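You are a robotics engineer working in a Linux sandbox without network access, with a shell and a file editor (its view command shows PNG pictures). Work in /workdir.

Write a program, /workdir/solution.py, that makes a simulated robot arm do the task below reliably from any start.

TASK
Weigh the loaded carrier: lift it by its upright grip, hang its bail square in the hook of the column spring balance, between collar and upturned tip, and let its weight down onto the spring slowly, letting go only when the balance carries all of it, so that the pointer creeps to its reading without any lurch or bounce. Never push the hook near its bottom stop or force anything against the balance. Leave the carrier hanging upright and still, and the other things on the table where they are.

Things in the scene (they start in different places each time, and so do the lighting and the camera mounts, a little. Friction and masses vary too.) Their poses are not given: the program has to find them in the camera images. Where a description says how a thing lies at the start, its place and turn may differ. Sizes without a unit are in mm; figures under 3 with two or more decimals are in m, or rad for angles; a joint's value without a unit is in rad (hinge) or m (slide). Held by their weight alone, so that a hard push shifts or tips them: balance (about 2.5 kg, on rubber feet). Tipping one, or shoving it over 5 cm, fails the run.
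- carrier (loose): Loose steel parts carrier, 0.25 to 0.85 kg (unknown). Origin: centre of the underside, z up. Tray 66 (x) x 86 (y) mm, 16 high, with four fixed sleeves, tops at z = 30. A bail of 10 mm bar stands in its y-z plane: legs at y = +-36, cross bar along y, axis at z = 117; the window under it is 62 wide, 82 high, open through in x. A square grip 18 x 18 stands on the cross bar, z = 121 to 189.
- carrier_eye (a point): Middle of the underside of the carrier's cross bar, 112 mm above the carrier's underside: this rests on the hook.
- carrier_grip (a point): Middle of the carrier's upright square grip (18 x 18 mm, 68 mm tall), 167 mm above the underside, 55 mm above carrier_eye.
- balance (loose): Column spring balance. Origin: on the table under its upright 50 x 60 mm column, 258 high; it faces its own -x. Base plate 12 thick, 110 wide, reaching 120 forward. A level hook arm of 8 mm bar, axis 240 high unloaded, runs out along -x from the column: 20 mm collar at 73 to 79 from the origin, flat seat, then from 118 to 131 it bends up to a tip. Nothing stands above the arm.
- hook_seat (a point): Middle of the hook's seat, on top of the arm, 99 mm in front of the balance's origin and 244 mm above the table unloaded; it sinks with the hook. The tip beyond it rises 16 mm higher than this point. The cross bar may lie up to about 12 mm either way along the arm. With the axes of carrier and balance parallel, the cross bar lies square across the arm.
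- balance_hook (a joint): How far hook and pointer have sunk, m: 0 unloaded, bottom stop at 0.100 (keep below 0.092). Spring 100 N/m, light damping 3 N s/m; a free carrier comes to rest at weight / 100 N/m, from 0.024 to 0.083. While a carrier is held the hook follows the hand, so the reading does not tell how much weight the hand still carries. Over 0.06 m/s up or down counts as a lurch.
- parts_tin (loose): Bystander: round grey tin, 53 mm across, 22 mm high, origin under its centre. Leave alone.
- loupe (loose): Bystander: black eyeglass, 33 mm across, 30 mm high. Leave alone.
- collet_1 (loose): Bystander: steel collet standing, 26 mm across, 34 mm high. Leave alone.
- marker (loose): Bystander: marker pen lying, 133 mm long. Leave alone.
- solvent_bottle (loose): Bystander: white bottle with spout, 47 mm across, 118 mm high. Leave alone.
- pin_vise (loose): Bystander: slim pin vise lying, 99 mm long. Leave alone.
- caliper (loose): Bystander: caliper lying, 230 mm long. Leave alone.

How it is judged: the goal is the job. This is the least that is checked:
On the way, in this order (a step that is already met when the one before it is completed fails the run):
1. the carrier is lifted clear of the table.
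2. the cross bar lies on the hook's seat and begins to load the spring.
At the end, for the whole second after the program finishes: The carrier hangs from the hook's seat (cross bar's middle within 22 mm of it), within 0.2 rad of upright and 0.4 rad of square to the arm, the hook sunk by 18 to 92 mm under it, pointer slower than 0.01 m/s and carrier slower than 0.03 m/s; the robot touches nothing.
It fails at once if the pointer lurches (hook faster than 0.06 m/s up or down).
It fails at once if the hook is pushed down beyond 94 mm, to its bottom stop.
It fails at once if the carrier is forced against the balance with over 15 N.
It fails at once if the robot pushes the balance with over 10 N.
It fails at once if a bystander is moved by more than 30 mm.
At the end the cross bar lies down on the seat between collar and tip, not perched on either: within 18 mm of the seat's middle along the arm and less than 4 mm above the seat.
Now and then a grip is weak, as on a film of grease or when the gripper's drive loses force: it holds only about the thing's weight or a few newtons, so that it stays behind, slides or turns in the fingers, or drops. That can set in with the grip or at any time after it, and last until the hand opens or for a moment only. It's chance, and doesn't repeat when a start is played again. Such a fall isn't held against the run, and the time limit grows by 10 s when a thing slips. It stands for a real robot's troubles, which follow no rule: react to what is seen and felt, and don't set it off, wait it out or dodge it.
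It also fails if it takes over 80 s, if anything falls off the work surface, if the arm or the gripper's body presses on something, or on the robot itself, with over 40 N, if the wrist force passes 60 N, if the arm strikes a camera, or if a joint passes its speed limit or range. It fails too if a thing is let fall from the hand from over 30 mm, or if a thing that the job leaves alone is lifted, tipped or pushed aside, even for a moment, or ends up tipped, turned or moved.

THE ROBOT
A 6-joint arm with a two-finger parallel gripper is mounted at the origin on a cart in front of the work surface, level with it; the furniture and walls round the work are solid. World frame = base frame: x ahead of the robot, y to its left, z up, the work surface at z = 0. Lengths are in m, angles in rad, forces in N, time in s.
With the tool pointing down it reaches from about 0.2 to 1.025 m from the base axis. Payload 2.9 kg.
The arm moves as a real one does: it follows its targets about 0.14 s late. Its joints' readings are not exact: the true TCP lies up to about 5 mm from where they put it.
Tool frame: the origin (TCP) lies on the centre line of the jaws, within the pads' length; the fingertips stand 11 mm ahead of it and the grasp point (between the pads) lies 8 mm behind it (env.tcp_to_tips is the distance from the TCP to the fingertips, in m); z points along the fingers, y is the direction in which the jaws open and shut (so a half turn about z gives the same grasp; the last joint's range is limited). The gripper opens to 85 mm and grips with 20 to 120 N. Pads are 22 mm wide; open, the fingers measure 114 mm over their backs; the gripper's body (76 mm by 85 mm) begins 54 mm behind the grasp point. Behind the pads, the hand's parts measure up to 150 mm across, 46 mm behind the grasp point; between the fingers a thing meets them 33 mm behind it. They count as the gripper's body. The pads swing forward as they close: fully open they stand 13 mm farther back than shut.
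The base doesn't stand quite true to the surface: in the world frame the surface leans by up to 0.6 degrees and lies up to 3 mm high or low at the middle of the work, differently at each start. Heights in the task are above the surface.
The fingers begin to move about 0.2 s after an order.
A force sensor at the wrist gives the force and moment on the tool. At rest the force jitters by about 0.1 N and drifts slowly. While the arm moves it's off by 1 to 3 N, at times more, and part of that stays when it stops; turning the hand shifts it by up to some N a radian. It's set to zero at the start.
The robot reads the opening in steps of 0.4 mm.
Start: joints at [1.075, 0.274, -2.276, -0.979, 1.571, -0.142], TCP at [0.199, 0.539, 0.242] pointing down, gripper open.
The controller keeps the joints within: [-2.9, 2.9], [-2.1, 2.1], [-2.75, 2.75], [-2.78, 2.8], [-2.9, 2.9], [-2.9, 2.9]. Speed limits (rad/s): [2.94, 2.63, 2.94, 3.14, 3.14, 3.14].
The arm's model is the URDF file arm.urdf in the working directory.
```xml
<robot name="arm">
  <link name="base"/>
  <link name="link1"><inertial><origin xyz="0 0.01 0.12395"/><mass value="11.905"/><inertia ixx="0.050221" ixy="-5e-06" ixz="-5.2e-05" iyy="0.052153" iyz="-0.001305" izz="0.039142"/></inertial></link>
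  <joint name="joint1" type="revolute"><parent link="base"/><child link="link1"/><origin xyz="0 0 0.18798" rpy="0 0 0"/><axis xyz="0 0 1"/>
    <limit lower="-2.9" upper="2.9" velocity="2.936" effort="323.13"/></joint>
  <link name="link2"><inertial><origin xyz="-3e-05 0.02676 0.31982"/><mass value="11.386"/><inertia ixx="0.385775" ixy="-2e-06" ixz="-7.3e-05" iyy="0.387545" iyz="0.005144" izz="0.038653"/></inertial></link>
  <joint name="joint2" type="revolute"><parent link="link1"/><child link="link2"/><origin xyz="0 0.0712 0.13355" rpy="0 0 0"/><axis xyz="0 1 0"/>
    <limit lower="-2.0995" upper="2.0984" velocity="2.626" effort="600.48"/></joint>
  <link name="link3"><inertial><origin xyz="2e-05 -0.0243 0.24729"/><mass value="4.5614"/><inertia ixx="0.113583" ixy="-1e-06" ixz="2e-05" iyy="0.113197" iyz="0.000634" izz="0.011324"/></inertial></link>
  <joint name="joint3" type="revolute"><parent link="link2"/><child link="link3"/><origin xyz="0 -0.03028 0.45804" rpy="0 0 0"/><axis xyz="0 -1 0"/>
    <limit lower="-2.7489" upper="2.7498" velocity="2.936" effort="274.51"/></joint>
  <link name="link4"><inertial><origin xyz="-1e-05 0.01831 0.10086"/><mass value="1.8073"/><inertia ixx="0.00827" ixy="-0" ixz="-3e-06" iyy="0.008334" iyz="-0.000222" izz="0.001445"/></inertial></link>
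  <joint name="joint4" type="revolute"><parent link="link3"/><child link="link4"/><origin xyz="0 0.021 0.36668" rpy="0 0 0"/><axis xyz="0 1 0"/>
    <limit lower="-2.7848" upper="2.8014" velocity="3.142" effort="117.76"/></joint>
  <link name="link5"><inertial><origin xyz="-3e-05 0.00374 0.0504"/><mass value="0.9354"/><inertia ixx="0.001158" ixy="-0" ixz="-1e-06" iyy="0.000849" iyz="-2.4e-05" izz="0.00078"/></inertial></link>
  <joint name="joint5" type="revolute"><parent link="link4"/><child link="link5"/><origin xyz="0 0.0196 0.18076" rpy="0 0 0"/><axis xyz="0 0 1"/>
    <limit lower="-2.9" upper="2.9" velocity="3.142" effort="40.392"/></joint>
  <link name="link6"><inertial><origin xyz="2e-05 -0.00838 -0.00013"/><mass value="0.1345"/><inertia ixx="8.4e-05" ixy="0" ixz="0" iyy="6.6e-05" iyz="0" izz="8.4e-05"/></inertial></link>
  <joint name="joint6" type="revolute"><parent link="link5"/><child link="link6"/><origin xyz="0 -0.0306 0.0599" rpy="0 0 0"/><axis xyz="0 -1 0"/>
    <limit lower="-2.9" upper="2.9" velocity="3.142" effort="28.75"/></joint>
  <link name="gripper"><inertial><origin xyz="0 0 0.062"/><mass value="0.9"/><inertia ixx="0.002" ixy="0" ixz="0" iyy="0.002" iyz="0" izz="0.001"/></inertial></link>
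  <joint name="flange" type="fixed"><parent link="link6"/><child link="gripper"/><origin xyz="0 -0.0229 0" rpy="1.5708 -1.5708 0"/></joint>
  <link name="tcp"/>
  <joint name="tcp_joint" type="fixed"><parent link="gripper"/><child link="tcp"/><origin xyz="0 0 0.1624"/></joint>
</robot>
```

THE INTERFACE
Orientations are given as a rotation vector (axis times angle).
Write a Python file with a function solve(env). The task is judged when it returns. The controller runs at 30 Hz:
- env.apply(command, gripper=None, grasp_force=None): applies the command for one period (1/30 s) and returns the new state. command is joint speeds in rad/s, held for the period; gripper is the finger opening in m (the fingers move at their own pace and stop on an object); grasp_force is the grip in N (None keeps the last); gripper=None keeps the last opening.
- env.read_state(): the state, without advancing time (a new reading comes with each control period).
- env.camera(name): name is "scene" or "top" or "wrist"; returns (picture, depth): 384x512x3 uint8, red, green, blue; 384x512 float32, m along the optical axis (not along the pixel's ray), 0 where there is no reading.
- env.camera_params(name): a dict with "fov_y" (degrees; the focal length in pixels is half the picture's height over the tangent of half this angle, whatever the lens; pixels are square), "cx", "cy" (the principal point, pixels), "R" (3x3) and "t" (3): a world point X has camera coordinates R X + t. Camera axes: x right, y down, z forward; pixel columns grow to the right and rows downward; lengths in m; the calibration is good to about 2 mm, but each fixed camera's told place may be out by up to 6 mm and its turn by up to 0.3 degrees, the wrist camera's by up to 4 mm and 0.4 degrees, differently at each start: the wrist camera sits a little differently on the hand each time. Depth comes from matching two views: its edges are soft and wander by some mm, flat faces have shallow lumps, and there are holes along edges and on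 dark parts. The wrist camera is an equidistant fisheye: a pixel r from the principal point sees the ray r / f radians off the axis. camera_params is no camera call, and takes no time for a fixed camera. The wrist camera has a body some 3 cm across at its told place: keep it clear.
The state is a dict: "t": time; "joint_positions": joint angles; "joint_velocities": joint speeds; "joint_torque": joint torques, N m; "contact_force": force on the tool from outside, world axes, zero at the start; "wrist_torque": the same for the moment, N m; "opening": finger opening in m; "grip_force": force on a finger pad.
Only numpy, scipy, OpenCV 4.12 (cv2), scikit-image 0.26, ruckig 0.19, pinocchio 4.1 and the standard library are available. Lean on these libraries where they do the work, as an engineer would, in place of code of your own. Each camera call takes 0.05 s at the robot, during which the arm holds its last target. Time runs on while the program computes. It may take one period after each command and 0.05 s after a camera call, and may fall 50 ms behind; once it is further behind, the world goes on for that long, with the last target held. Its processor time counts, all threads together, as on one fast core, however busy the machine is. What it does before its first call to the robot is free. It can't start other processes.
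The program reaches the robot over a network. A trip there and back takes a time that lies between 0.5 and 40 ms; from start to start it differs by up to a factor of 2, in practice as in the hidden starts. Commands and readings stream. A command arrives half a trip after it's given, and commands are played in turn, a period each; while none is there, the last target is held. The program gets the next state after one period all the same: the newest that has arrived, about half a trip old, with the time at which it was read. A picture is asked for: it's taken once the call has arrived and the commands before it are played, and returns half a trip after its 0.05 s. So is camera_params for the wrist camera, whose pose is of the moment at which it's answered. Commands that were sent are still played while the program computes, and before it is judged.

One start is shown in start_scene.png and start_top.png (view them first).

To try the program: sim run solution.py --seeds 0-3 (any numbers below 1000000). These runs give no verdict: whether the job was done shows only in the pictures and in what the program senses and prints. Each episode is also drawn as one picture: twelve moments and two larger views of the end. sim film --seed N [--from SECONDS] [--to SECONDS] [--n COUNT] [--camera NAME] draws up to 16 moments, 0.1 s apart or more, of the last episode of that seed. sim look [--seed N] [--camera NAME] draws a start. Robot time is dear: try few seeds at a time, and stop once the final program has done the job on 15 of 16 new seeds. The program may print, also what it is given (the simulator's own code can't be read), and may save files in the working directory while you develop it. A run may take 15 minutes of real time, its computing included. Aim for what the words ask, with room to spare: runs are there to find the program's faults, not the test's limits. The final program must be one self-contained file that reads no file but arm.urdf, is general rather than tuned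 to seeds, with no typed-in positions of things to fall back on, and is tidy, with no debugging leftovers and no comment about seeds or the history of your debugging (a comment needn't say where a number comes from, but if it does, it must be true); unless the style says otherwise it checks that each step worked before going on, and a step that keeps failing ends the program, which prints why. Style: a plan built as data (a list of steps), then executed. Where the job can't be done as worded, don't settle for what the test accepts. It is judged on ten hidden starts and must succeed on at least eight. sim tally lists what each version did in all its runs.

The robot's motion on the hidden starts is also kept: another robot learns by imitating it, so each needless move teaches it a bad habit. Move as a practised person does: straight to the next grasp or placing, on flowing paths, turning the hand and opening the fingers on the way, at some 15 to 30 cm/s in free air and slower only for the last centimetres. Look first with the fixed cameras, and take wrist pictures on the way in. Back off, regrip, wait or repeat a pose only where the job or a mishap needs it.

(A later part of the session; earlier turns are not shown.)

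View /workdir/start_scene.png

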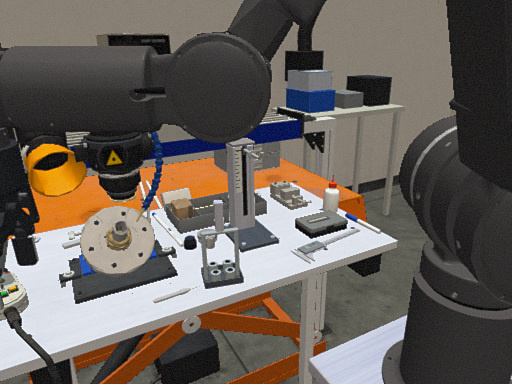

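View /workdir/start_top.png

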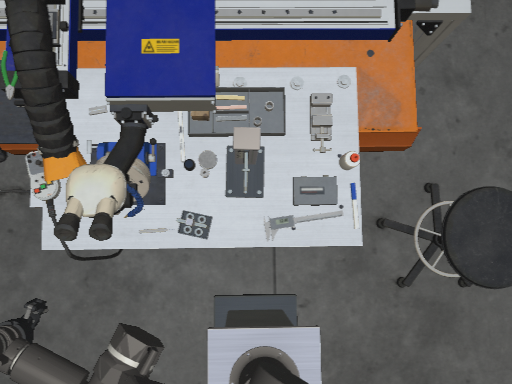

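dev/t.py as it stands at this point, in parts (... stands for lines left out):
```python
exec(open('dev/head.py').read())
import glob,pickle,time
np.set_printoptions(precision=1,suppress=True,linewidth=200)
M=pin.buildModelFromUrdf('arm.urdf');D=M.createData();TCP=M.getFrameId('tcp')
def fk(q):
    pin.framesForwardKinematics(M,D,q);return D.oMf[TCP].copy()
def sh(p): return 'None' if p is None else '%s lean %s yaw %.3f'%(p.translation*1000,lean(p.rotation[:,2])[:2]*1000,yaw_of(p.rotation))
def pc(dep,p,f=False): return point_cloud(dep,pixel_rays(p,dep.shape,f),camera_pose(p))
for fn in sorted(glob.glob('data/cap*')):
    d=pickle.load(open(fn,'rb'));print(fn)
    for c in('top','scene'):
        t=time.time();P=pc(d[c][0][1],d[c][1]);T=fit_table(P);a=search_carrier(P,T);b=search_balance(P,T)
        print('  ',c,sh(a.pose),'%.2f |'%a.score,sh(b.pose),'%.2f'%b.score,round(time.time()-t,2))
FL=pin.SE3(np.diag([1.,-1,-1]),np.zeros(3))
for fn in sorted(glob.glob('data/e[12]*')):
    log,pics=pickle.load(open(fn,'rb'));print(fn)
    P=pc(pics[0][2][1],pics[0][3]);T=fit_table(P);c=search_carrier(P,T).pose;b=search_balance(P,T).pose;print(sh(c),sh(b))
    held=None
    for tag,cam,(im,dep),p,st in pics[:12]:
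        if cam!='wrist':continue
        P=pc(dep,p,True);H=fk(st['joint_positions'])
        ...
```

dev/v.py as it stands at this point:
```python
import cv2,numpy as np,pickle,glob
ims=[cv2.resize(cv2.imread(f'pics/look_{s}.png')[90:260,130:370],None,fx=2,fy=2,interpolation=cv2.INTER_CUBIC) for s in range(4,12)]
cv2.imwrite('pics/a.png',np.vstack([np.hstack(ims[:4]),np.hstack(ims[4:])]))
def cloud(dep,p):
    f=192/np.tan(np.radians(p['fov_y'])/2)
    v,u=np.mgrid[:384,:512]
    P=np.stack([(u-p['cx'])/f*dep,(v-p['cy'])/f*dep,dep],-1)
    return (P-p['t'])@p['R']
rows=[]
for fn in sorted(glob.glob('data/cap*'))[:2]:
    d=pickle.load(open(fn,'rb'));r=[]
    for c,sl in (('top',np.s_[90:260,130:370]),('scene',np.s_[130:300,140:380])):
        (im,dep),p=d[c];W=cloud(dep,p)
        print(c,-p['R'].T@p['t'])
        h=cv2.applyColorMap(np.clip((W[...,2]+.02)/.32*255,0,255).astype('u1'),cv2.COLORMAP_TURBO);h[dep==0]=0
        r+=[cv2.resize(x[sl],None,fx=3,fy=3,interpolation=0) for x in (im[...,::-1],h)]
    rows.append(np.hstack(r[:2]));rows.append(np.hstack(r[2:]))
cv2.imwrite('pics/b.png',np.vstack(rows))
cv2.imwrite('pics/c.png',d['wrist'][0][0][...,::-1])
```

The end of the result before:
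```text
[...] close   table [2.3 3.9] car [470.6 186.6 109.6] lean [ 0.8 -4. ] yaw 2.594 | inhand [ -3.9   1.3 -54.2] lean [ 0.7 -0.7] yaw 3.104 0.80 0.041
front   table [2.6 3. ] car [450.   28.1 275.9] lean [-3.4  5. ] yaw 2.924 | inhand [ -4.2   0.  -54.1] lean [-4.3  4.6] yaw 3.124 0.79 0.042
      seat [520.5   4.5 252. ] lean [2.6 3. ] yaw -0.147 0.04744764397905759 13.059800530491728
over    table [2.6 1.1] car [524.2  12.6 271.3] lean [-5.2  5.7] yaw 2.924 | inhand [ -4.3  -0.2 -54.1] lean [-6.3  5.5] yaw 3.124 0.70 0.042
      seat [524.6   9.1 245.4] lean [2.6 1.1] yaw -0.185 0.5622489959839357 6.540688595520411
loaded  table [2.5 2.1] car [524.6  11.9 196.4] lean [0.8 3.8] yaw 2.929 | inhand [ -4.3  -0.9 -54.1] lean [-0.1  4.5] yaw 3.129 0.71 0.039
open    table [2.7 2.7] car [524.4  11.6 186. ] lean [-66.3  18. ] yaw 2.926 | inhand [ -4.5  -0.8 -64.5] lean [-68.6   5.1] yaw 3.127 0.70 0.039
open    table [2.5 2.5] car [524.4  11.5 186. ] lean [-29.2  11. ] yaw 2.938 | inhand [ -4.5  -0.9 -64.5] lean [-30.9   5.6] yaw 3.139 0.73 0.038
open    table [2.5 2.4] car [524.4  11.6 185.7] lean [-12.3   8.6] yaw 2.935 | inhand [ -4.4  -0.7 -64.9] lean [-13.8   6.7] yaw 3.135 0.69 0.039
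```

```bash
cd /workdir; cat > dev/edge.py <<'E'
def line(start, end, radius=0):
    """Outline samples (point, tangent, offset) along a sharp edge, or on both flanks of a bar."""
    start, end = np.array(start, float), np.array(end, float)
    length = np.linalg.norm(end - start)
    return [(*point, *(end - start) / length, offset)
            for point in np.linspace(start, end, int(length / 3) + 2) for offset in {-radius, radius}]


def ring(centre, radius):
    return [(*(centre + radius * turn(a)[:, 0]), *turn(a)[:, 1], 0) for a in np.arange(12) * np.pi / 6]


def rectangle(x, half_x, half_y, z):
    return [sample for s in SIDES for sample in
            line((x + s * half_x, 3 - half_y, z), (x + s * half_x, half_y - 3, z))
            + line((x + 3 - half_x, s * half_y, z), (x + half_x - 3, s * half_y, z))]

def mk(parts):
    a=np.array([s for p in parts for s in p],float);a[:,[0,1,2,6]]/=1000;return a,np.concatenate([[i]*len(p) for i,p in enumerate(parts)])
CARRIER.outline,CARRIER.part=mk([rectangle(0,9,9,189),rectangle(0,33,43,16),*[line((0,13*s,117),(0,34*s,117),5) for s in SIDES],*[line((0,36*s,30),(0,36*s,108),5) for s in SIDES],
   *[ring((18*s,17*t,30),10.5) for s in SIDES for t in SIDES]])
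BALANCE.outline,BALANCE.part=mk([rectangle(0,27,32,257),line((-36,0,240),(-68,0,240),4),line((-84,0,240),(-116,0,240),4),line((-121,0,243.7),(-131,0,256),4),line((-73,-5,248),(-73,5,248)),line((-79,-5,248),(-79,5,248)),
    line((-120,-50,12),(-120,50,12)),*[line((-115,55*s,12),(-40,55*s,12)) for s in SIDES]])

class View:
    def __init__(self,image,depth,params,pose,rays):
        self.image=cv2.GaussianBlur(image.astype(np.float32),(0,0),0.6);self.depth=depth;self.pose=pose
        self.points=point_cloud(depth,rays,pose);self.focal=192/np.tan(np.radians(params['fov_y'])/2);self.centre=np.array([params['cx'],params['cy']])
    def pixels(self,local):
        off=np.linalg.norm(local[...,:2],axis=-1,keepdims=True)+1e-12
        return (self.centre+self.focal*np.arctan2(off,local[...,2:])*local[...,:2]/off).astype(np.float32)
    def edge_offsets(self,shape,pose,reach):
        to_cam=self.pose.inverse()*pose
        o=shape.outline
        ray=o[:,:3]-to_cam.inverse().translation;dist=np.linalg.norm(ray,axis=1)
        n=np.cross(o[:,3:6],ray);n/=np.linalg.norm(n,axis=1,keepdims=True)
        p=o[:,:3]+o[:,6:]*n;size=dist/self.focal
        steps=np.arange(-reach-.5,reach+.6,.5)
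        px=self.pixels(to_world(to_cam,p[:,None]+(size[:,None]*steps)[...,None]*n[:,None]))
        prof=cv2.remap(self.image,px,None,cv2.INTER_LINEAR)
        g=np.linalg.norm(prof[:,2:]-prof[:,:-2],axis=2)
        i=g.argmax(1);inner=i.clip(1,g.shape[1]-2);r=np.arange(len(g))
        a,b,c=g[r,inner-1],g[r,inner],g[r,inner+1]
        off=steps[inner+1]+.25*(a-c)/np.minimum(a-2*b+c,-1e-6)
        mid=px[:,len(steps)//2]
        seen=cv2.remap(self.depth,mid[:,None],None,cv2.INTER_NEAREST)[:,0]
        ok=(i==inner)&(b>12)&((seen==0)|(seen>to_world(to_cam,p)[:,2]-.012))&np.all((mid>6)&(mid<(506,378)),1)
        return ok,off,np.c_[n,np.cross(p,n)]/size[:,None],mid
def refine(view,shape,pose,freedoms,wd=.3):
    pts=thinned(view.points[shape.near(to_local(pose,view.points),.005)],600)
    for reach in (5,4,3,2.5,2,2):
        ok,off,J,_=view.edge_offsets(shape,pose,reach)
        local=to_local(pose,pts);d,n=shape.distance(local)
        J=np.r_[J[ok],np.c_[n,np.cross(local,n)]/.002][:,freedoms];r=np.r_[off[ok],d/.002];w0=np.r_[np.ones(ok.sum()),np.full(len(d),wd)]
        x=np.zeros(len(freedoms))
        for sc in (reach/2,reach/3,reach/4):
            Wt=J.T*w0/(1+((r-J@x)/sc)**2);x=np.linalg.solve(Wt@J+np.eye(len(x)),Wt@r)
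        step=np.zeros(6);step[freedoms]=x;pose=pose*pin.SE3(pin.exp3(step[3:]),step[:3])
    return pose
E
cat > dev/t.py <<'E'
exec(open('dev/head.py').read());exec(open('dev/edge.py').read())
import glob,pickle,time
np.set_printoptions(precision=1,suppress=True,linewidth=200)
M=pin.buildModelFromUrdf('arm.urdf');D=M.createData();TCP=M.getFrameId('tcp')
def fk(q):
    pin.framesForwardKinematics(M,D,q);return D.oMf[TCP].copy()
def sh(p): return 'None' if p is None else '%s lean %s yaw %.3f'%(p.translation*1000,lean(p.rotation[:,2])[:2]*1000,yaw_of(p.rotation))
def pc(dep,p,f=False): return point_cloud(dep,pixel_rays(p,dep.shape,f),camera_pose(p))
FL=pin.SE3(np.diag([1.,-1,-1]),np.zeros(3));O=[]
def draw(A,v,shape,pose):
    ok,off,J,mid=v.edge_offsets(shape,pose,2)
    for o,f,m in zip(ok,off,mid): cv2.circle(A,(int((m[0]+.5)*3),int((m[1]+.5)*3)),1,(0,255,0) if o and abs(f)<.7 else (0,0,255) if o else (255,0,0),-1)
    return np.mean(ok&(abs(off)<1))
for fn in sorted(glob.glob('data/e[12]*')):
    log,pics=pickle.load(open(fn,'rb'));print(fn)
    P=pc(pics[0][2][1],pics[0][3]);T=fit_table(P);c=search_carrier(P,T).pose;b=search_balance(P,T).pose;print(sh(c),sh(b))
    held=None
    for tag,cam,(im,dep),p,st in pics[:12]:
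        if cam!='wrist':continue
        v=View(im,dep,p,camera_pose(p),pixel_rays(p,dep.shape,True));P=v.points;H=fk(st['joint_positions'])
        if tag=='': print('mid',finger_midline(to_local(H,P))*1000);continue
        T=fit_table(P)
        if held is not None:c=H*held
        f=fit_shape(CARRIER,P,c,FREE,.012,.001);t=time.time();f=refine(v,CARRIER,f.pose,FREE);t=time.time()-t
        A=cv2.resize(im[...,::-1],None,fx=3,fy=3,interpolation=cv2.INTER_CUBIC);s=draw(A,v,CARRIER,f)
        if tag=='close':held=H.inverse()*f
        rel=(H*FL).inverse()*shifted(f,[0,0,.112])
        print('%-7s'%tag,'table',lean(T.rotation[:,2])[:2]*1000,'car',sh(shifted(f,[0,0,.112])),'| inhand',sh(rel),'%.2f %.3f h %.1f'%(s,t,to_local(T,f.translation)[2]*1000))
        if tag in('front','over'):
            g=T.inverse()*b;g=T*pin.SE3(turn(yaw_of(g.rotation)),g.translation*[1,1,0])
            f=fit_shape(BALANCE,P,g,UPRIGHT,.015,.001);f=refine(v,BALANCE,f.pose,UPRIGHT);print('      seat',sh(shifted(f,[-.099,0,.244])),draw(A,v,BALANCE,f), to_local(T,f.translation)[2]*1000)
        if tag in('h2','front','over'):O.append(A[:930,540:1080])
cv2.imwrite('pics/a.png',np.vstack([np.hstack(O[:4]),np.hstack(O[-4:])]))
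E
OMP_NUM_THREADS=1 python3 dev/t.py
```

View /workdir/pics/a.png

```text
data/e1_1216.pkl
[485.8 165.7   6.2] lean [ 4.9 -0. ] yaw 0.362 [640.2 -10.    5.4] lean [ 4.9 -0. ] yaw -0.193
mid 1.1999999999999849
hover   table [7.6 4.3] car [476.4 161.5 116.1] lean [13.1 -6.7] yaw 0.369 | inhand [  -7.5    1.8 -144.4] lean [10.1 -9.5] yaw -0.000 0.59 0.035 h 0.7
h2      table [7.6 4. ] car [476.5 161.5 115.9] lean [13.9 -7.5] yaw 0.374 | inhand [ -7.1   1.6 -98.9] lean [ 10.2 -12.1] yaw 0.004 0.59 0.035 h 0.6
pre     table [7.6 4.6] car [476.8 161.1 115.5] lean [11.2  6.4] yaw 0.371 | inhand [ -5.    0.8 -48.3] lean [13.2  4. ] yaw 0.002 0.60 0.049 h 0.5
close   table [7.5 5.1] car [477.1 159.9 115.7] lean [11.4  5.6] yaw 0.370 | inhand [ -4.5  -0.6 -47.2] lean [12.6  1.3] yaw 0.002 0.58 0.046 h 0.6
held    table [7.5 4.2] car [477.2 160.4 126.1] lean [11.4  5. ] yaw 0.373 | inhand [ -4.6  -0.6 -47.2] lean [12.6  1.4] yaw 0.002 0.59 0.039 h 11.0
front   table [10.2  4.5] car [461.8  32.6 282.8] lean [  9.5 -11. ] yaw -0.251 | inhand [ -4.3  -0.7 -47.3] lean [11.8 -8.1] yaw -0.005 0.53 0.039 h 167.5
      seat [536.2   6.7 247.7] lean [10.2  4.5] yaw -0.189 0.6150627615062761 1.0028648471297232
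over    table [10.   2.4] car [535.8  14.4 278.3] lean [12.7  0.7] yaw -0.244 | inhand [ -4.7  -0.7 -47.4] lean [11.9  5.3] yaw 0.001 0.64 0.044 h 163.9
      seat [536.2   6.5 246.1] lean [10.   2.4] yaw -0.196 0.5690376569037657 -0.25021006150570685
data/e1_1217.pkl
[463.  184.3  -2.8] lean [ 2.6 10. ] yaw 0.284 [614.8   4.3  -4.8] lean [ 2.6 10. ] yaw 0.063
mid -3.000000000000007
hover   table [-2.3 12.3] car [460.8 176.2 111. ] lean [3.4 0.3] yaw 0.272 | inhand [  -4.6   -4.3 -149.5] lean [3.4 0.6] yaw 0.004 0.64 0.037 h 1.1
h2      table [-2.3 12.5] car [461.  176.1 111. ] lean [4.1 1.7] yaw 0.266 | inhand [  -4.1   -4.5 -103.8] lean [4.4 0.5] yaw -0.001 0.62 0.037 h 1.1
pre     table [-2.3 12.3] car [461.2 176.1 111. ] lean [ 1.8 12.5] yaw 0.271 | inhand [ -5.    0.  -52.8] lean [ 5.2 13.7] yaw 0.003 0.63 0.041 h 0.9
close   table [-1.9 12.5] car [459.8 178.8 111.4] lean [-10.2  10.6] yaw 0.275 | inhand [ -4.7   3.  -51.4] lean [-7.  12.6] yaw 0.007 0.63 0.038 h 1.3
held    table [-2.  12.2] car [460.4 178.9 121.8] lean [-12.5  14.1] yaw 0.273 | inhand [ -4.7   2.9 -51.4] lean [-8.2 17.8] yaw 0.006 0.61 0.038 h 11.8
front   table [-0.6 14.9] car [439.3 -22.5 279.3] lean [1.5 0.9] yaw 0.150 | inhand [ -4.4   2.4 -51.3] lean [2.2 1.9] yaw -0.005 0.50 0.039 h 168.8
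      seat [518.6  -7.2 242.6] lean [-0.6 14.9] yaw 0.067 0.5815899581589958 1.3104447260461602
over    table [-0.6 13.9] car [514.2 -10.3 274. ] lean [-11.4  14. ] yaw 0.158 | inhand [ -4.6   2.9 -51.5] lean [-8.7 16.6] yaw 0.002 0.67 0.036 h 164.8
      seat [518.1  -7.2 242.1] lean [-0.6 13.9] yaw 0.059 0.5146443514644351 0.9386400600729701
data/e2_1381.pkl
[478.8 187.3   4.4] lean [ 5.6 -4.7] yaw 2.612 [628.   -5.1   4. ] lean [ 5.6 -4.7] yaw -0.145
mid 0.19999999999998752
h2      table [2.  4.3] car [469.  185.  109.2] lean [-6.7 -8.4] yaw 2.604 | inhand [  -7.3   -2.4 -116.3] lean [-2.6 -9.6] yaw 3.114 0.67 0.038 h 1.0
pre     table [2.2 3.8] car [468.9 184.9 109.5] lean [ 2.1 -0.5] yaw 2.602 | inhand [ -4.9  -0.3 -54.3] lean [0.9 2. ] yaw 3.113 0.69 0.040 h 1.0
close   table [2.3 3.9] car [469.2 185.1 109.6] lean [ 3. -0.] yaw 2.611 | inhand [ -4.4  -0.7 -54.2] lean [0.6 3.8] yaw 3.121 0.68 0.039 h 1.2
front   table [2.6 3. ] car [450.   27.4 275.7] lean [ 0.1 -0.6] yaw 2.914 | inhand [ -4.1  -0.7 -54.4] lean [ 0.2 -0.2] yaw 3.114 0.57 0.044 h 168.5
      seat [521.3   5.  240.1] lean [2.6 3. ] yaw -0.165 0.5774058577405857 1.177960816941841
over    table [2.6 1.1] car [524.3  12.1 271. ] lean [1.9 5.7] yaw 2.923 | inhand [ -4.2  -0.6 -54.4] lean [0.7 6.9] yaw 3.123 0.73 0.043 h 164.1
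      seat [521.4   5.1 240.3] lean [2.6 1.1] yaw -0.161 0.502092050209205 1.4647545061884777
loaded  table [2.5 2.1] car [524.6  12.1 196.3] lean [1.3 6.2] yaw 2.919 | inhand [ -4.2  -0.7 -54.3] lean [-0.1  7. ] yaw 3.118 0.69 0.043 h 89.2
open    table [2.7 2.7] car [524.6  11.9 185.9] lean [-75.2  24. ] yaw 2.931 | inhand [ -4.3  -0.4 -64.7] lean [-78.5   9.2] yaw 3.131 0.61 0.042 h 79.2
open    table [2.5 2.5] car [524.4  11.8 185.8] lean [-32.4  14.6] yaw 2.928 | inhand [ -4.5  -0.5 -64.7] lean [-34.7   8.5] yaw 3.128 0.64 0.043 h 78.9
open    table [2.5 2.4] car [524.6  12.2 185.7] lean [-20.6  13.6] yaw 2.928 | inhand [ -4.4  -0.1 -64.9] lean [-23.    9.8] yaw 3.129 0.62 0.044 h 78.7
```

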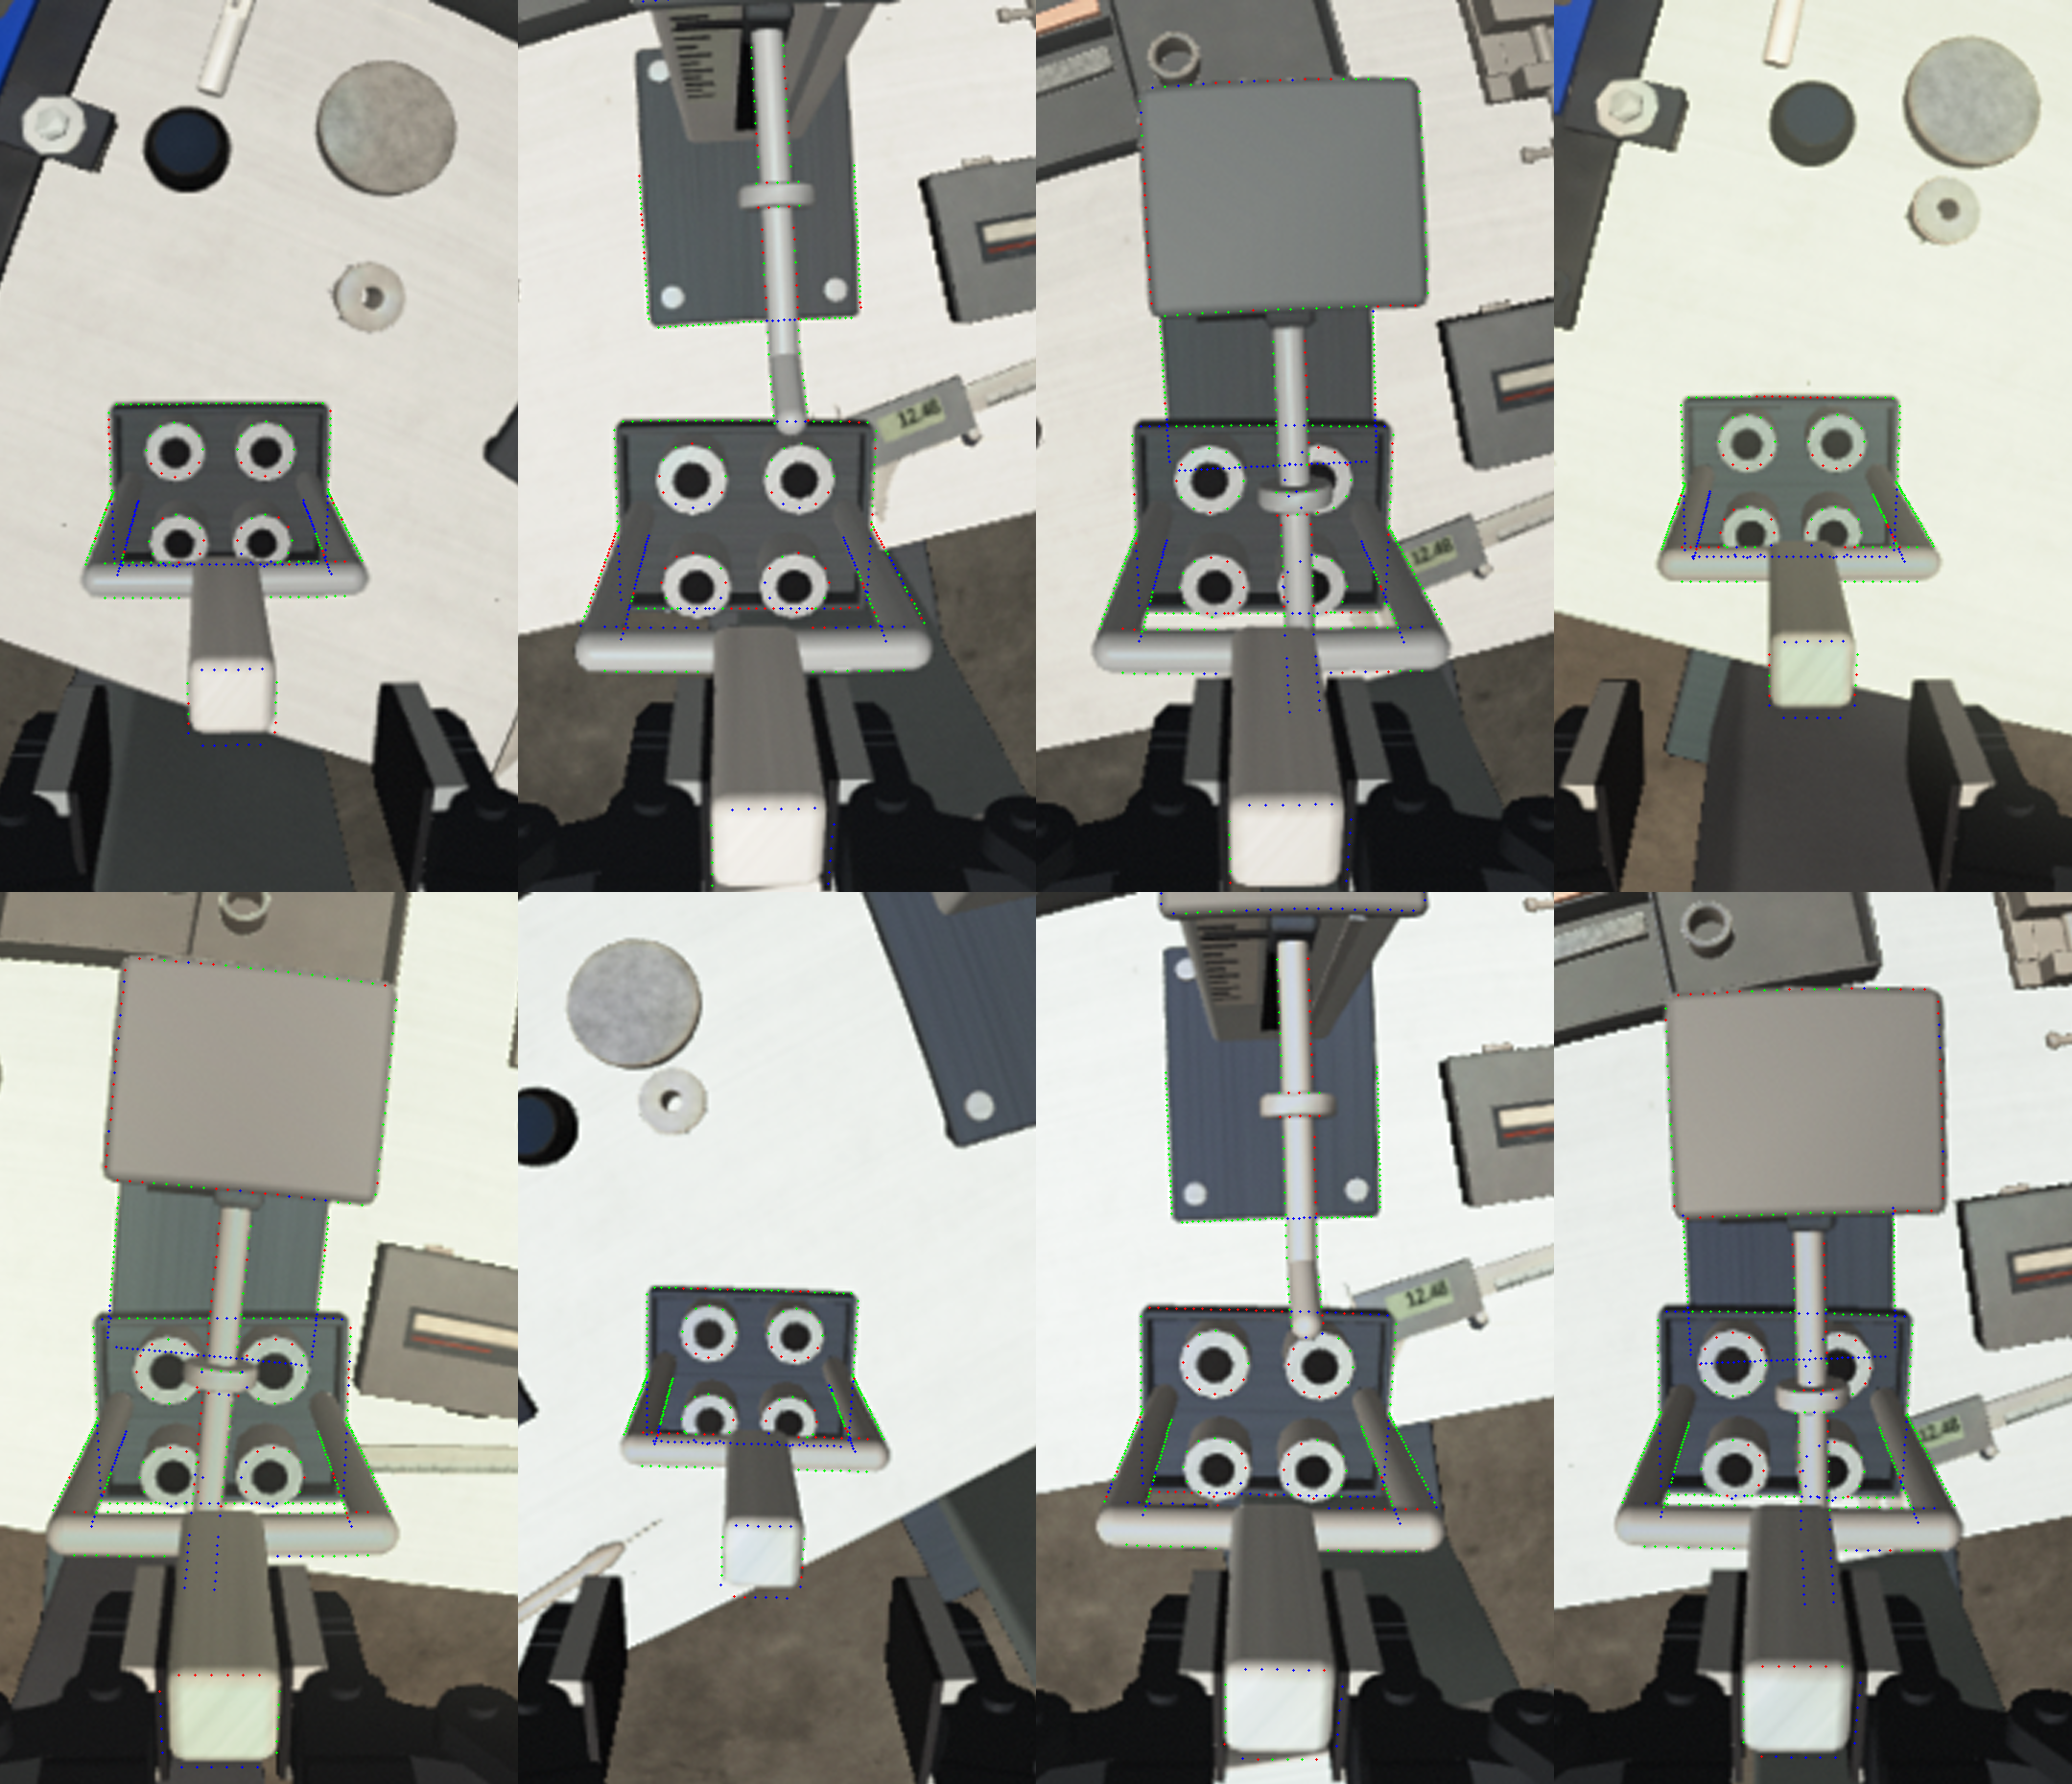

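```bash
cd /workdir; python3 - <<'E'
s=open('dev/edge.py').read()
a=s.index('def line');b=s.index('class View')
s='''def bar(start, end, radius=0, drop=0):
    start, end = np.array(start, float), np.array(end, float)
    length = np.linalg.norm(end - start)
    return [(*point, *(end - start) * side / length, radius, drop)
            for point in np.linspace(start, end, int(length / 3) + 2) for side in (SIDES if radius else (1,))]


def ring(centre, radius):
    return [(*(centre + radius * turn(a)[:, 0]), *turn(a)[:, 1], 0, 0) for a in np.arange(16) * np.pi / 8]


def slab(x, half_x, half_y, top, thickness):
    corners = np.array([(x + half_x * s, half_y * t, top) for s, t in ((1, -1), (1, 1), (-1, 1), (-1, -1), (1, -1))])
    return [sample for a, b in zip(corners, corners[1:]) for sample in bar(a, b, drop=thickness)[1:-1]]

def mk(parts):
    a=np.array([s for p in parts for s in p],float);a[:,[0,1,2,6,7]]/=1000;return a,np.concatenate([[i]*len(p) for i,p in enumerate(parts)])
CARRIER.outline,CARRIER.part=mk([slab(0,8.6,8.6,188.6,0),slab(0,33,43,16,16),*[bar((0,13*s,117),(0,34*s,117),5) for s in SIDES],*[bar((0,36*s,30),(0,36*s,108),5) for s in SIDES],
   *[ring((18*s,17*t,30),10.5) for s in SIDES for t in SIDES]])
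BALANCE.outline,BALANCE.part=mk([slab(0,27,32,257,3),bar((-36,0,240),(-68,0,240),4),bar((-84,0,240),(-116,0,240),4),bar((-121,0,243.7),(-131,0,256),4),
    slab(-40,80,55,12,10)])

'''+s[b:]
s=s.replace("""        ray=o[:,:3]-to_cam""","""        o=o.copy();o[:,2]-=o[:,7]*(np.sum((to_cam.inverse().translation-o[:,:3])*np.cross(o[:,3:6],Z),1)>0)
        ray=o[:,:3]-to_cam""").replace("n=np.cross(o[:,3:6],ray)","n=np.cross(ray,o[:,3:6])").replace("o[:,6:]","o[:,6:7]").replace("wd=.3","wd=.05")
open('dev/edge.py','w').write(s)
s=open('dev/t.py').read()
s=s.replace("    return np.mean(ok&","    RES.setdefault(id(shape),[]).append(np.where(ok,off,np.nan))\n    return np.mean(ok&").replace("O=[]","O=[];RES={}")
s+='''
for S in (CARRIER,BALANCE):
    r=np.array(RES[id(S)]);r=np.where(np.isfinite(r).sum(0)>3,r,np.nan)
    for k in np.unique(S.part): print(k,np.nanmean(r[:,S.part==k],0))
'''
open('dev/t.py','w').write(s)
E
OMP_NUM_THREADS=1 python3 -W ignore dev/t.py
```

View /workdir/pics/a.png

```text
data/e1_1216.pkl
[485.8 165.7   6.2] lean [ 4.9 -0. ] yaw 0.362 [640.2 -10.    5.4] lean [ 4.9 -0. ] yaw -0.193
mid 1.1999999999999849
hover   table [7.6 4.3] car [476.5 161.4 115.7] lean [ 7.3 11.3] yaw 0.370 | inhand [  -7.5    1.7 -144.9] lean [11.1  9.4] yaw 0.001 0.62 0.042 h 0.3
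h2      table [7.6 4. ] car [476.4 161.2 115.1] lean [ 8.5 11.5] yaw 0.373 | inhand [ -7.2   1.4 -99.7] lean [12.   7.6] yaw 0.003 0.59 0.045 h -0.1
pre     table [7.6 4.6] car [476.2 161.1 114. ] lean [6.5 9.2] yaw 0.373 | inhand [ -5.5   1.  -49.8] lean [9.8 8.2] yaw 0.005 0.73 0.040 h -1.1
close   table [7.5 5.1] car [476.5 159.9 113.9] lean [ 5.7 10.5] yaw 0.372 | inhand [ -5.1  -0.4 -49. ] lean [9.1 7.9] yaw 0.004 0.73 0.044 h -1.2
held    table [7.5 4.2] car [476.7 160.4 124.4] lean [ 5.  10.9] yaw 0.374 | inhand [ -5.   -0.4 -48.9] lean [8.8 9.1] yaw 0.003 0.74 0.041 h 9.3
front   table [10.2  4.5] car [461.3  33.  281.4] lean [10.7  8.4] yaw -0.243 | inhand [ -4.9  -0.4 -48.7] lean [ 8.3 11. ] yaw 0.002 0.66 0.042 h 166.1
      seat [536.5   6.5 246.1] lean [10.2  4.5] yaw -0.193 0.5691823899371069 -0.5464106360574156
over    table [10.   2.4] car [535.6  14.7 276.7] lean [10.2  4.1] yaw -0.241 | inhand [ -5.1  -0.4 -49. ] lean [8.7 8. ] yaw 0.004 0.70 0.041 h 162.3
      seat [536.1   6.5 246.4] lean [10.   2.4] yaw -0.196 0.4308176100628931 0.01285804467413894
data/e1_1217.pkl
[463.  184.3  -2.8] lean [ 2.6 10. ] yaw 0.284 [614.8   4.3  -4.8] lean [ 2.6 10. ] yaw 0.063
mid -3.000000000000007
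hover   table [-2.3 12.3] car [461.  176.2 110.8] lean [-1.8 17.3] yaw 0.275 | inhand [  -4.5   -4.4 -149.7] lean [ 2.9 18.4] yaw 0.007 0.63 0.044 h 0.9
h2      table [-2.3 12.5] car [461.1 176.1 110.6] lean [-1.7 17.5] yaw 0.270 | inhand [  -4.1   -4.5 -104.2] lean [ 3.  17.3] yaw 0.002 0.63 0.043 h 0.7
pre     table [-2.3 12.3] car [461.  176.2 110. ] lean [-2.2 15.4] yaw 0.273 | inhand [ -5.3   0.2 -53.8] lean [ 2.1 17.5] yaw 0.005 0.74 0.053 h -0.1
close   table [-1.9 12.5] car [459.7 178.4 110.4] lean [-7.  14.1] yaw 0.271 | inhand [ -5.    2.6 -52.4] lean [-3. 15.] yaw 0.004 0.77 0.050 h 0.3
held    table [-2.  12.2] car [460.2 178.5 120.8] lean [-8.  13.9] yaw 0.270 | inhand [ -5.    2.6 -52.4] lean [-4.  16.4] yaw 0.003 0.77 0.042 h 10.8
front   table [-0.6 14.9] car [439.1 -22.2 278.7] lean [-6.6 17. ] yaw 0.159 | inhand [ -4.5   2.7 -51.9] lean [-3.4 19.1] yaw 0.004 0.65 0.042 h 168.2
      seat [518.7  -7.2 241.7] lean [-0.6 14.9] yaw 0.067 0.5691823899371069 0.3920321729694519
over    table [-0.6 13.9] car [514.6 -10.5 275.4] lean [-13.5  38.1] yaw 0.156 | inhand [ -4.3   2.6 -50. ] lean [-7.  40.8] yaw 0.000 0.57 0.041 h 166.3
      seat [518.1  -7.2 241.9] lean [-0.6 13.9] yaw 0.058 0.389937106918239 0.8080577908021481
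data/e2_1381.pkl
[478.8 187.3   4.4] lean [ 5.6 -4.7] yaw 2.612 [628.   -5.1   4. ] lean [ 5.6 -4.7] yaw -0.145
mid 0.19999999999998752
h2      table [2.  4.3] car [469.1 185.  109. ] lean [0.9 7.3] yaw 2.606 | inhand [  -7.3   -2.3 -116.5] lean [-3.6  7.7] yaw 3.116 0.67 0.047 h 0.8
pre     table [2.2 3.8] car [468.9 185.2 108.6] lean [2.  6.1] yaw 2.606 | inhand [ -5.   -0.1 -55.2] lean [-2.5  7.7] yaw 3.117 0.83 0.048 h 0.1
close   table [2.3 3.9] car [469.1 185.4 108.6] lean [2.2 5.8] yaw 2.615 | inhand [ -4.6  -0.5 -55.2] lean [-2.9  8.5] yaw 3.125 0.81 0.040 h 0.2
front   table [2.6 3. ] car [449.9  27.6 275.2] lean [-0.9 10.7] yaw 2.926 | inhand [ -4.2  -0.5 -54.8] lean [-3.1 10.7] yaw 3.126 0.73 0.042 h 168.1
      seat [521.8   4.9 240.1] lean [2.6 3. ] yaw -0.167 0.5534591194968553 1.189727597658061
over    table [2.6 1.1] car [524.6  12.4 272.4] lean [ 2.3 25.4] yaw 2.929 | inhand [ -3.9  -0.4 -53. ] lean [-2.9 26.3] yaw 3.128 0.61 0.040 h 165.6
      seat [521.5   5.2 241.3] lean [2.6 1.1] yaw -0.167 0.3867924528301887 2.4858497905205463
loaded  table [2.5 2.1] car [525.3  12.3 198.4] lean [-0.1 30.7] yaw 2.922 | inhand [ -3.6  -0.4 -52.1] lean [-6.3 30.7] yaw 3.122 0.63 0.034 h 91.5
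open    table [2.7 2.7] car [524.7  12.  186.4] lean [-73.7  34.1] yaw 2.928 | inhand [ -4.3  -0.3 -64.2] lean [-79.1  19.4] yaw 3.129 0.56 0.042 h 79.7
open    table [2.5 2.5] car [524.6  12.1 185.9] lean [-34.2  23.6] yaw 2.930 | inhand [ -4.4  -0.3 -64.6] lean [-38.3  16.9] yaw 3.130 0.63 0.045 h 79.0
open    table [2.5 2.4] car [524.6  12.  185.3] lean [-17.7  17. ] yaw 2.921 | inhand [ -4.3  -0.3 -65.2] lean [-20.8  13.8] yaw 3.121 0.64 0.040 h 78.3
0 [ 0.4  0.5  0.4  0.4  0.3 -0.2  0.  -0.2  0.  -0.3 -0.3 -0.2 -0.2 -0.1 -0.2 -0.2 -0.  -0.1 -0.1 -0.2]
1 [-0.1 -0.1 -0.2 -0.2 -0.   0.1  0.1  0.3  0.2  0.3  0.2  0.  -0.  -0.  -0.  -0.  -0.   0.   0.   0.1  0.2  0.2  0.1 -0.2 -0.2 -0.2  0.  -0.1 -0.1 -0.4 -0.3 -0.3 -0.2 -0.2 -0.2 -0.2 -0.3 -0.3 -0.2
 -0.3 -0.1  0.   0.1  0.1  0.1  0.1  0.   0.  -0.1  0.  -0.2 -0.4 -0.5 -0.4 -0.6 -0.6  0.2  0.3 -0.5  0.2  0.1 -0.3 -0.3 -0.3 -0.3 -0.3 -0.3 -0.1  0.5  0.4  0.2  0.1 -0.1 -0.5 -0.5 -0.5 -0.5 -0.5
 -0.2 -0.2 -0.2 -0.2 -0.3 -0.3 -0.2 -0.2 -0.3  0.2 -0.1 -0.2 -0.2 -0.3 -0.3 -0.1 -0.1 -0.1 -0.3 -0.2 -0.4 -0.2]
2 [ 0.1  0.1  0.1 -0.1  0.1  0.1 -0.1  0.2 -0.1  0.1 -0.1  0.2 -0.1  0.1 -0.5  0.1 -0.3  0.1]
3 [ 0.2  0.1  0.1 -0.1  0.1 -0.   0.2  0.   0.2 -0.1  0.2 -0.2  0.2 -0.2  0.1 -0.5 -0.1 -0.8]
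4 [ 0.   0.1 -0.1  0.  -0.1  0.  -0.1 -0.  -0.1 -0.  -0.1 -0.  -0.1 -0.  -0.1 -0.1  0.  -0.  -0.1 -0.  -0.  -0.2 -0.1 -0.1 -0.1 -0.1 -0.1  0.1 -0.   0.3  0.   0.4  0.1  0.3  0.1  0.2 -0.1  0.2 -0.1
 -0.   0.  -0.2 -0.1 -0.1 -0.1 -0.2 -0.2 -0.2 -0.1 -0.3 -0.2 -0.1 -0.1 -0.4 -0.  -0.2]
5 [ 0.3  0.2  0.2  0.2  0.2  0.   0.2 -0.   0.1 -0.   0.1  0.   0.1  0.   0.  -0.1  0.  -0.   0.1 -0.1  0.  -0.1  0.1 -0.1  0.1 -0.1 -0.1 -0.2 -0.1 -0.  -0.   0.1  0.   0.1 -0.1  0.1  0.   0.1  0.1
  0.2  0.4 -0.2 -0.  -0.1 -0.3 -0.1 -0.1 -0.2 -0.2  0.1 -0.1  0.  -0.1 -0.1 -0.   0. ]
6 [ 0.4  0.5  0.6  0.6  0.8  0.9  0.9  0.6  0.7  0.4  0.7  0.2  0.1 -0.  -0.   0.2]
7 [ 0.6  0.3 -0.  -0.1 -0.   0.1  0.6  0.5  0.7  0.6  0.9  1.2  1.2  1.2  1.   0.7]
8 [0.9 0.8 0.6 0.8 0.9 0.7 0.5 0.4 0.5 0.3 0.2 0.2 0.2 0.2 0.7 0.7]
9 [0.8 0.8 0.4 0.3 0.2 0.1 0.1 0.2 0.4 0.4 0.3 0.3 0.6 0.8 0.7 0.8]
0 [ nan  nan  nan  nan  nan  nan  nan  nan  nan  nan  nan  nan  nan  nan  nan  nan  nan  nan  nan  nan  nan  nan  nan  nan  nan  nan  nan  nan  nan  nan  nan  nan  nan  nan  nan  nan  nan  nan  nan
  nan -0.7  nan -0.   0.1  0.1 -0.  -0.  -0.2  nan  nan  nan  nan  nan  nan  nan  nan  nan  0.5  nan  nan  nan  nan  nan  nan  nan  nan  nan  nan  nan  nan  nan  nan  nan  nan  nan  nan  nan  nan]
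1 [-0.6 -0.5 -0.8 -0.5 -0.9 -0.4 -1.  -0.4 -0.9 -0.4 -0.9 -0.6 -0.8 -0.5 -0.8 -0.4 -0.9 -0.5 -0.5 -0.5 -0.5 -0.6 -0.5 -0.7]
2 [-0.8 -0.7 -0.8 -0.8 -0.5 -0.7 -0.7 -0.6 -0.5 -0.7 -0.5  0.  -0.7 -0.4 -0.2 -0.3  0.1 -0.1 -0.1  0.2  0.5  0.1  nan  nan]
3 [nan nan nan nan nan nan nan nan nan nan nan nan nan nan]
4 [ nan  nan  nan  nan  nan  nan  nan  nan  nan  nan  nan  nan  nan  nan  nan  nan  nan  nan  nan  nan  nan  nan  nan  nan  nan  nan  nan  nan  nan  nan  nan  nan  nan  nan  nan  nan  nan  nan  nan
  nan  nan  nan  nan  nan  nan  nan  nan  nan  nan  nan  nan  nan  nan  nan  nan  nan  nan  nan  nan  nan -0.2 -0.1 -0.2 -0.2 -0.3 -0.4 -0.3 -0.2 -0.3 -0.3 -0.4 -0.4 -0.3 -0.4 -0.4 -0.4 -0.5 -0.5
 -0.3 -0.3 -0.3 -0.4 -0.4  nan  nan  nan  nan  nan  nan  nan  nan  nan  nan  nan  nan  nan  nan  nan  nan  nan  nan  nan  nan  nan  nan  nan  nan  nan  nan  nan  nan  nan  nan  nan  nan  nan  nan
  nan  nan  nan  nan  nan  nan  nan  nan  nan  nan  nan  nan  nan  nan  nan -0.3 -0.3 -0.4 -0.4 -0.3 -0.3 -0.3 -0.3 -0.3 -0.3 -0.3 -0.4 -0.3 -0.4 -0.3 -0.4 -0.3 -0.3 -0.2 -0.3 -0.4 -0.4 -0.3  nan
  nan  nan  nan  nan  nan  nan  nan  nan  nan  nan  nan  nan  nan  nan  nan  nan  nan  nan  nan  nan  nan  nan]
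```

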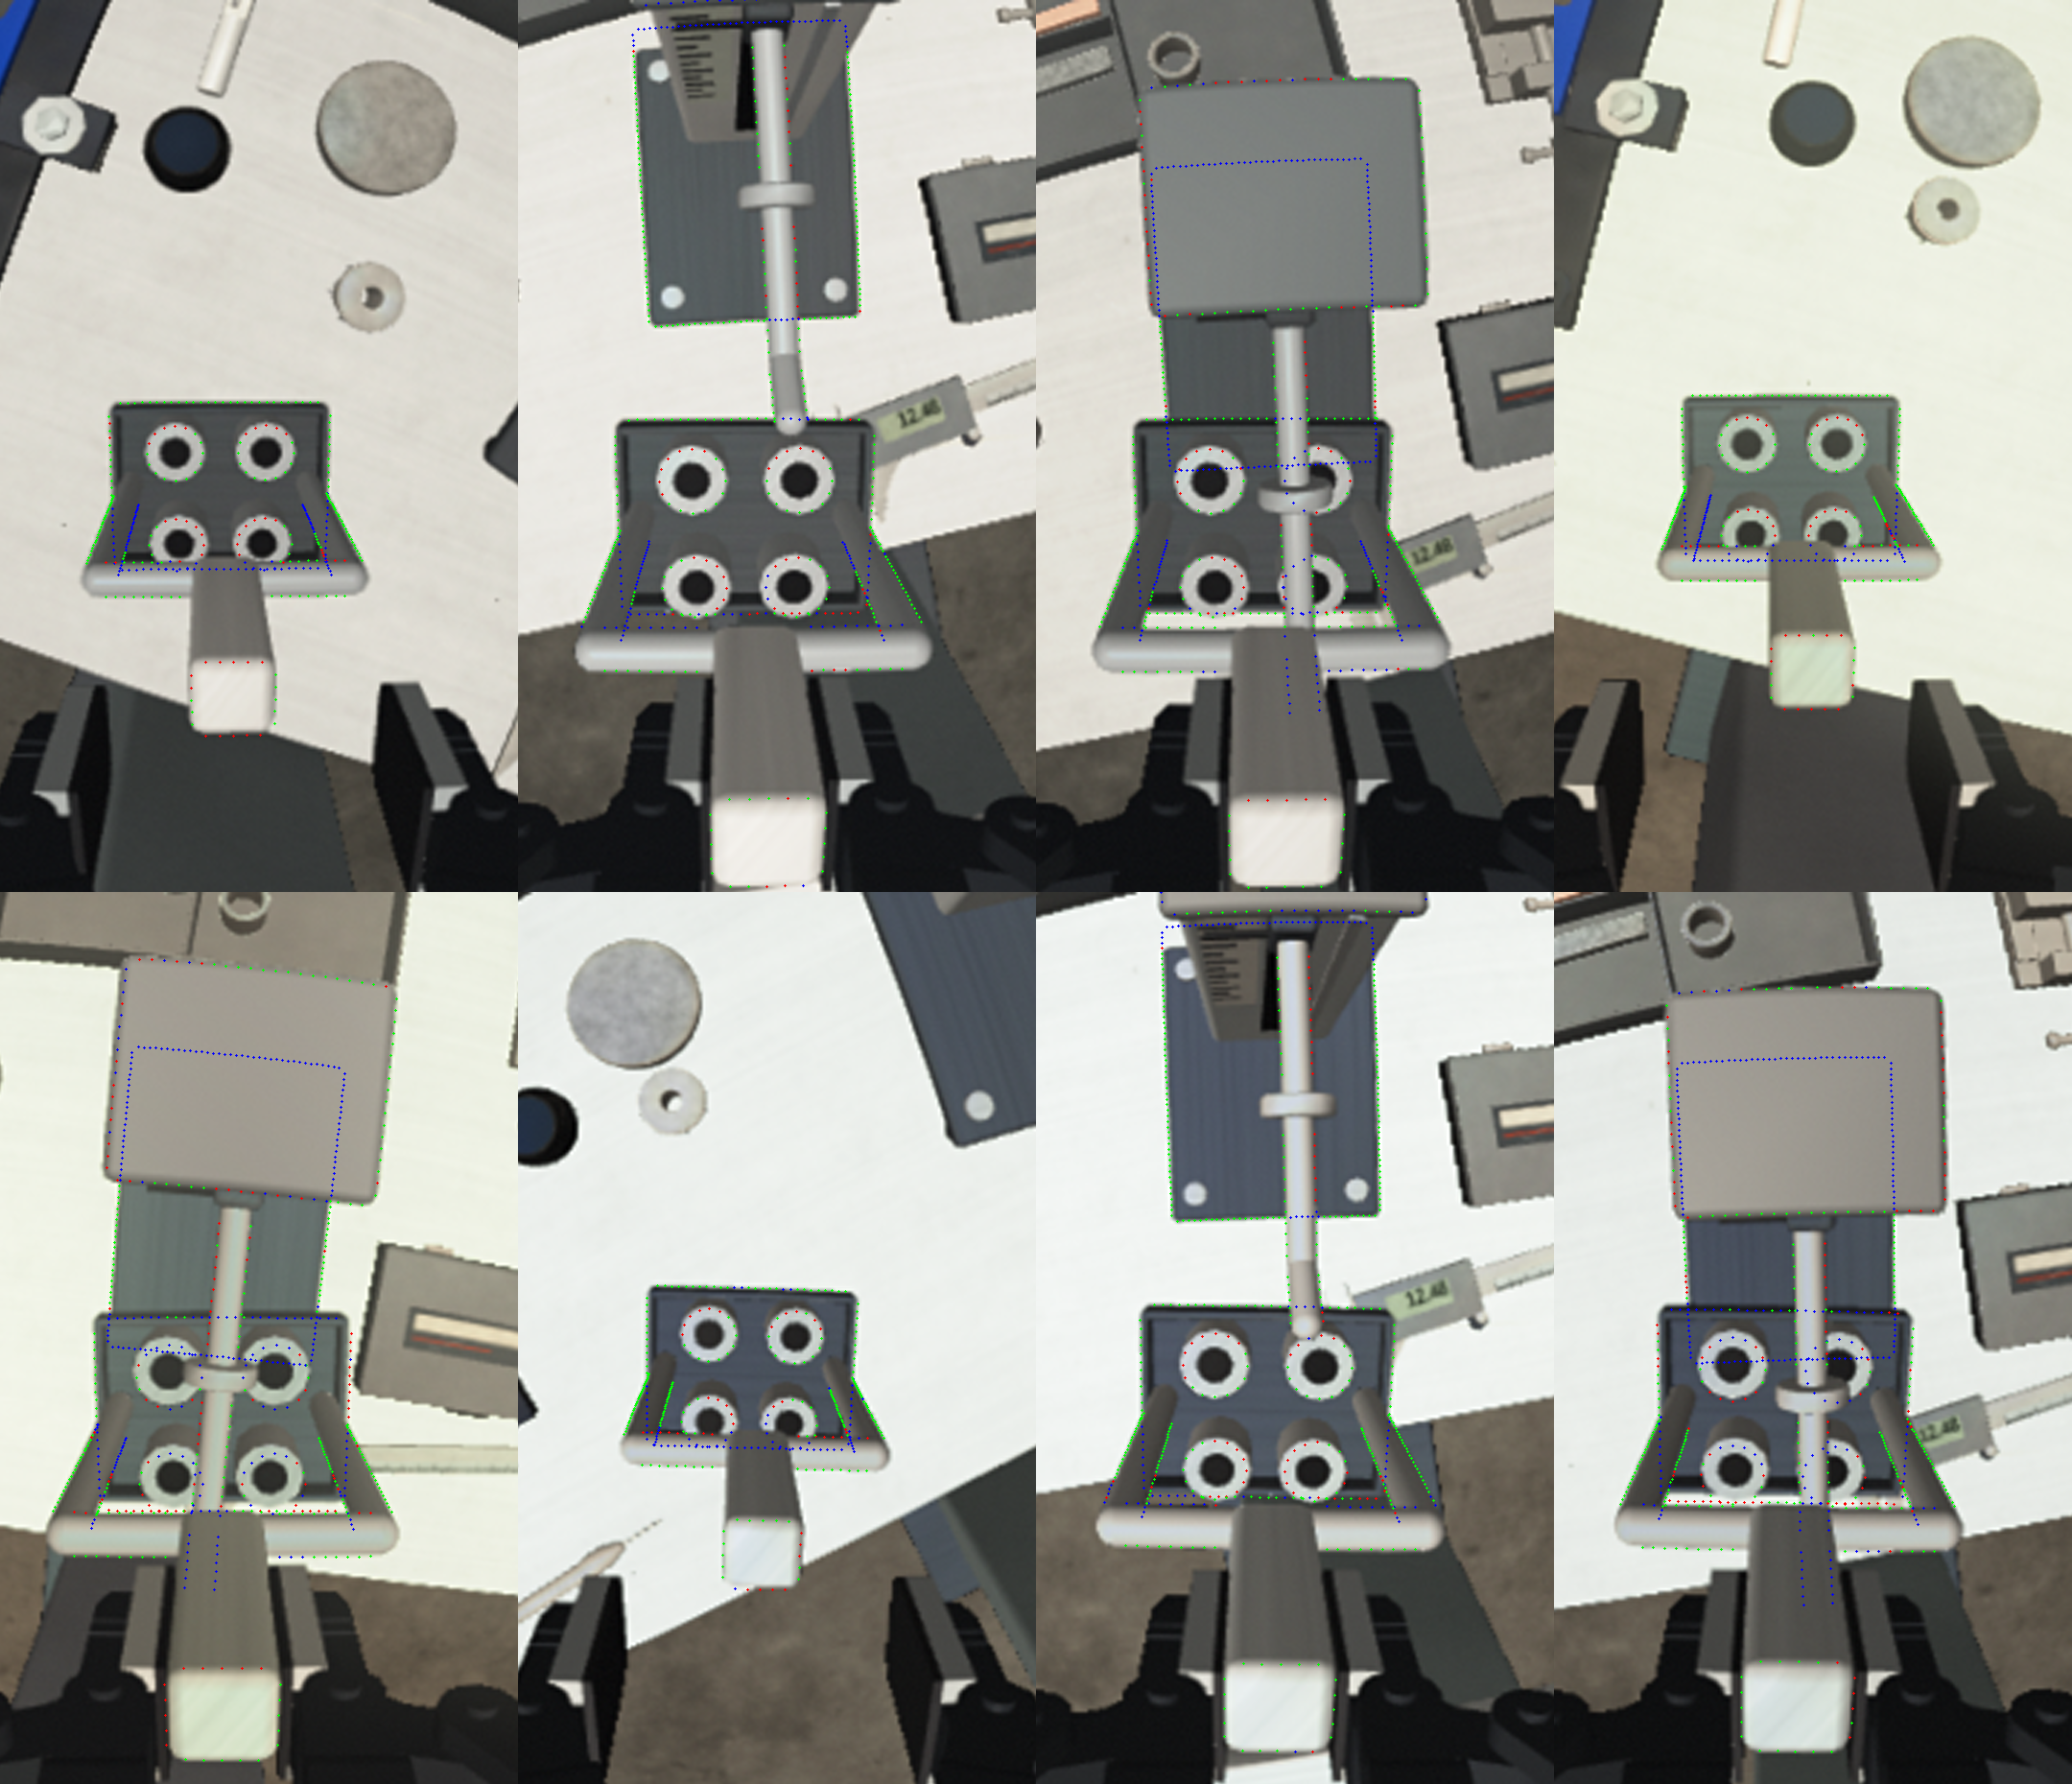

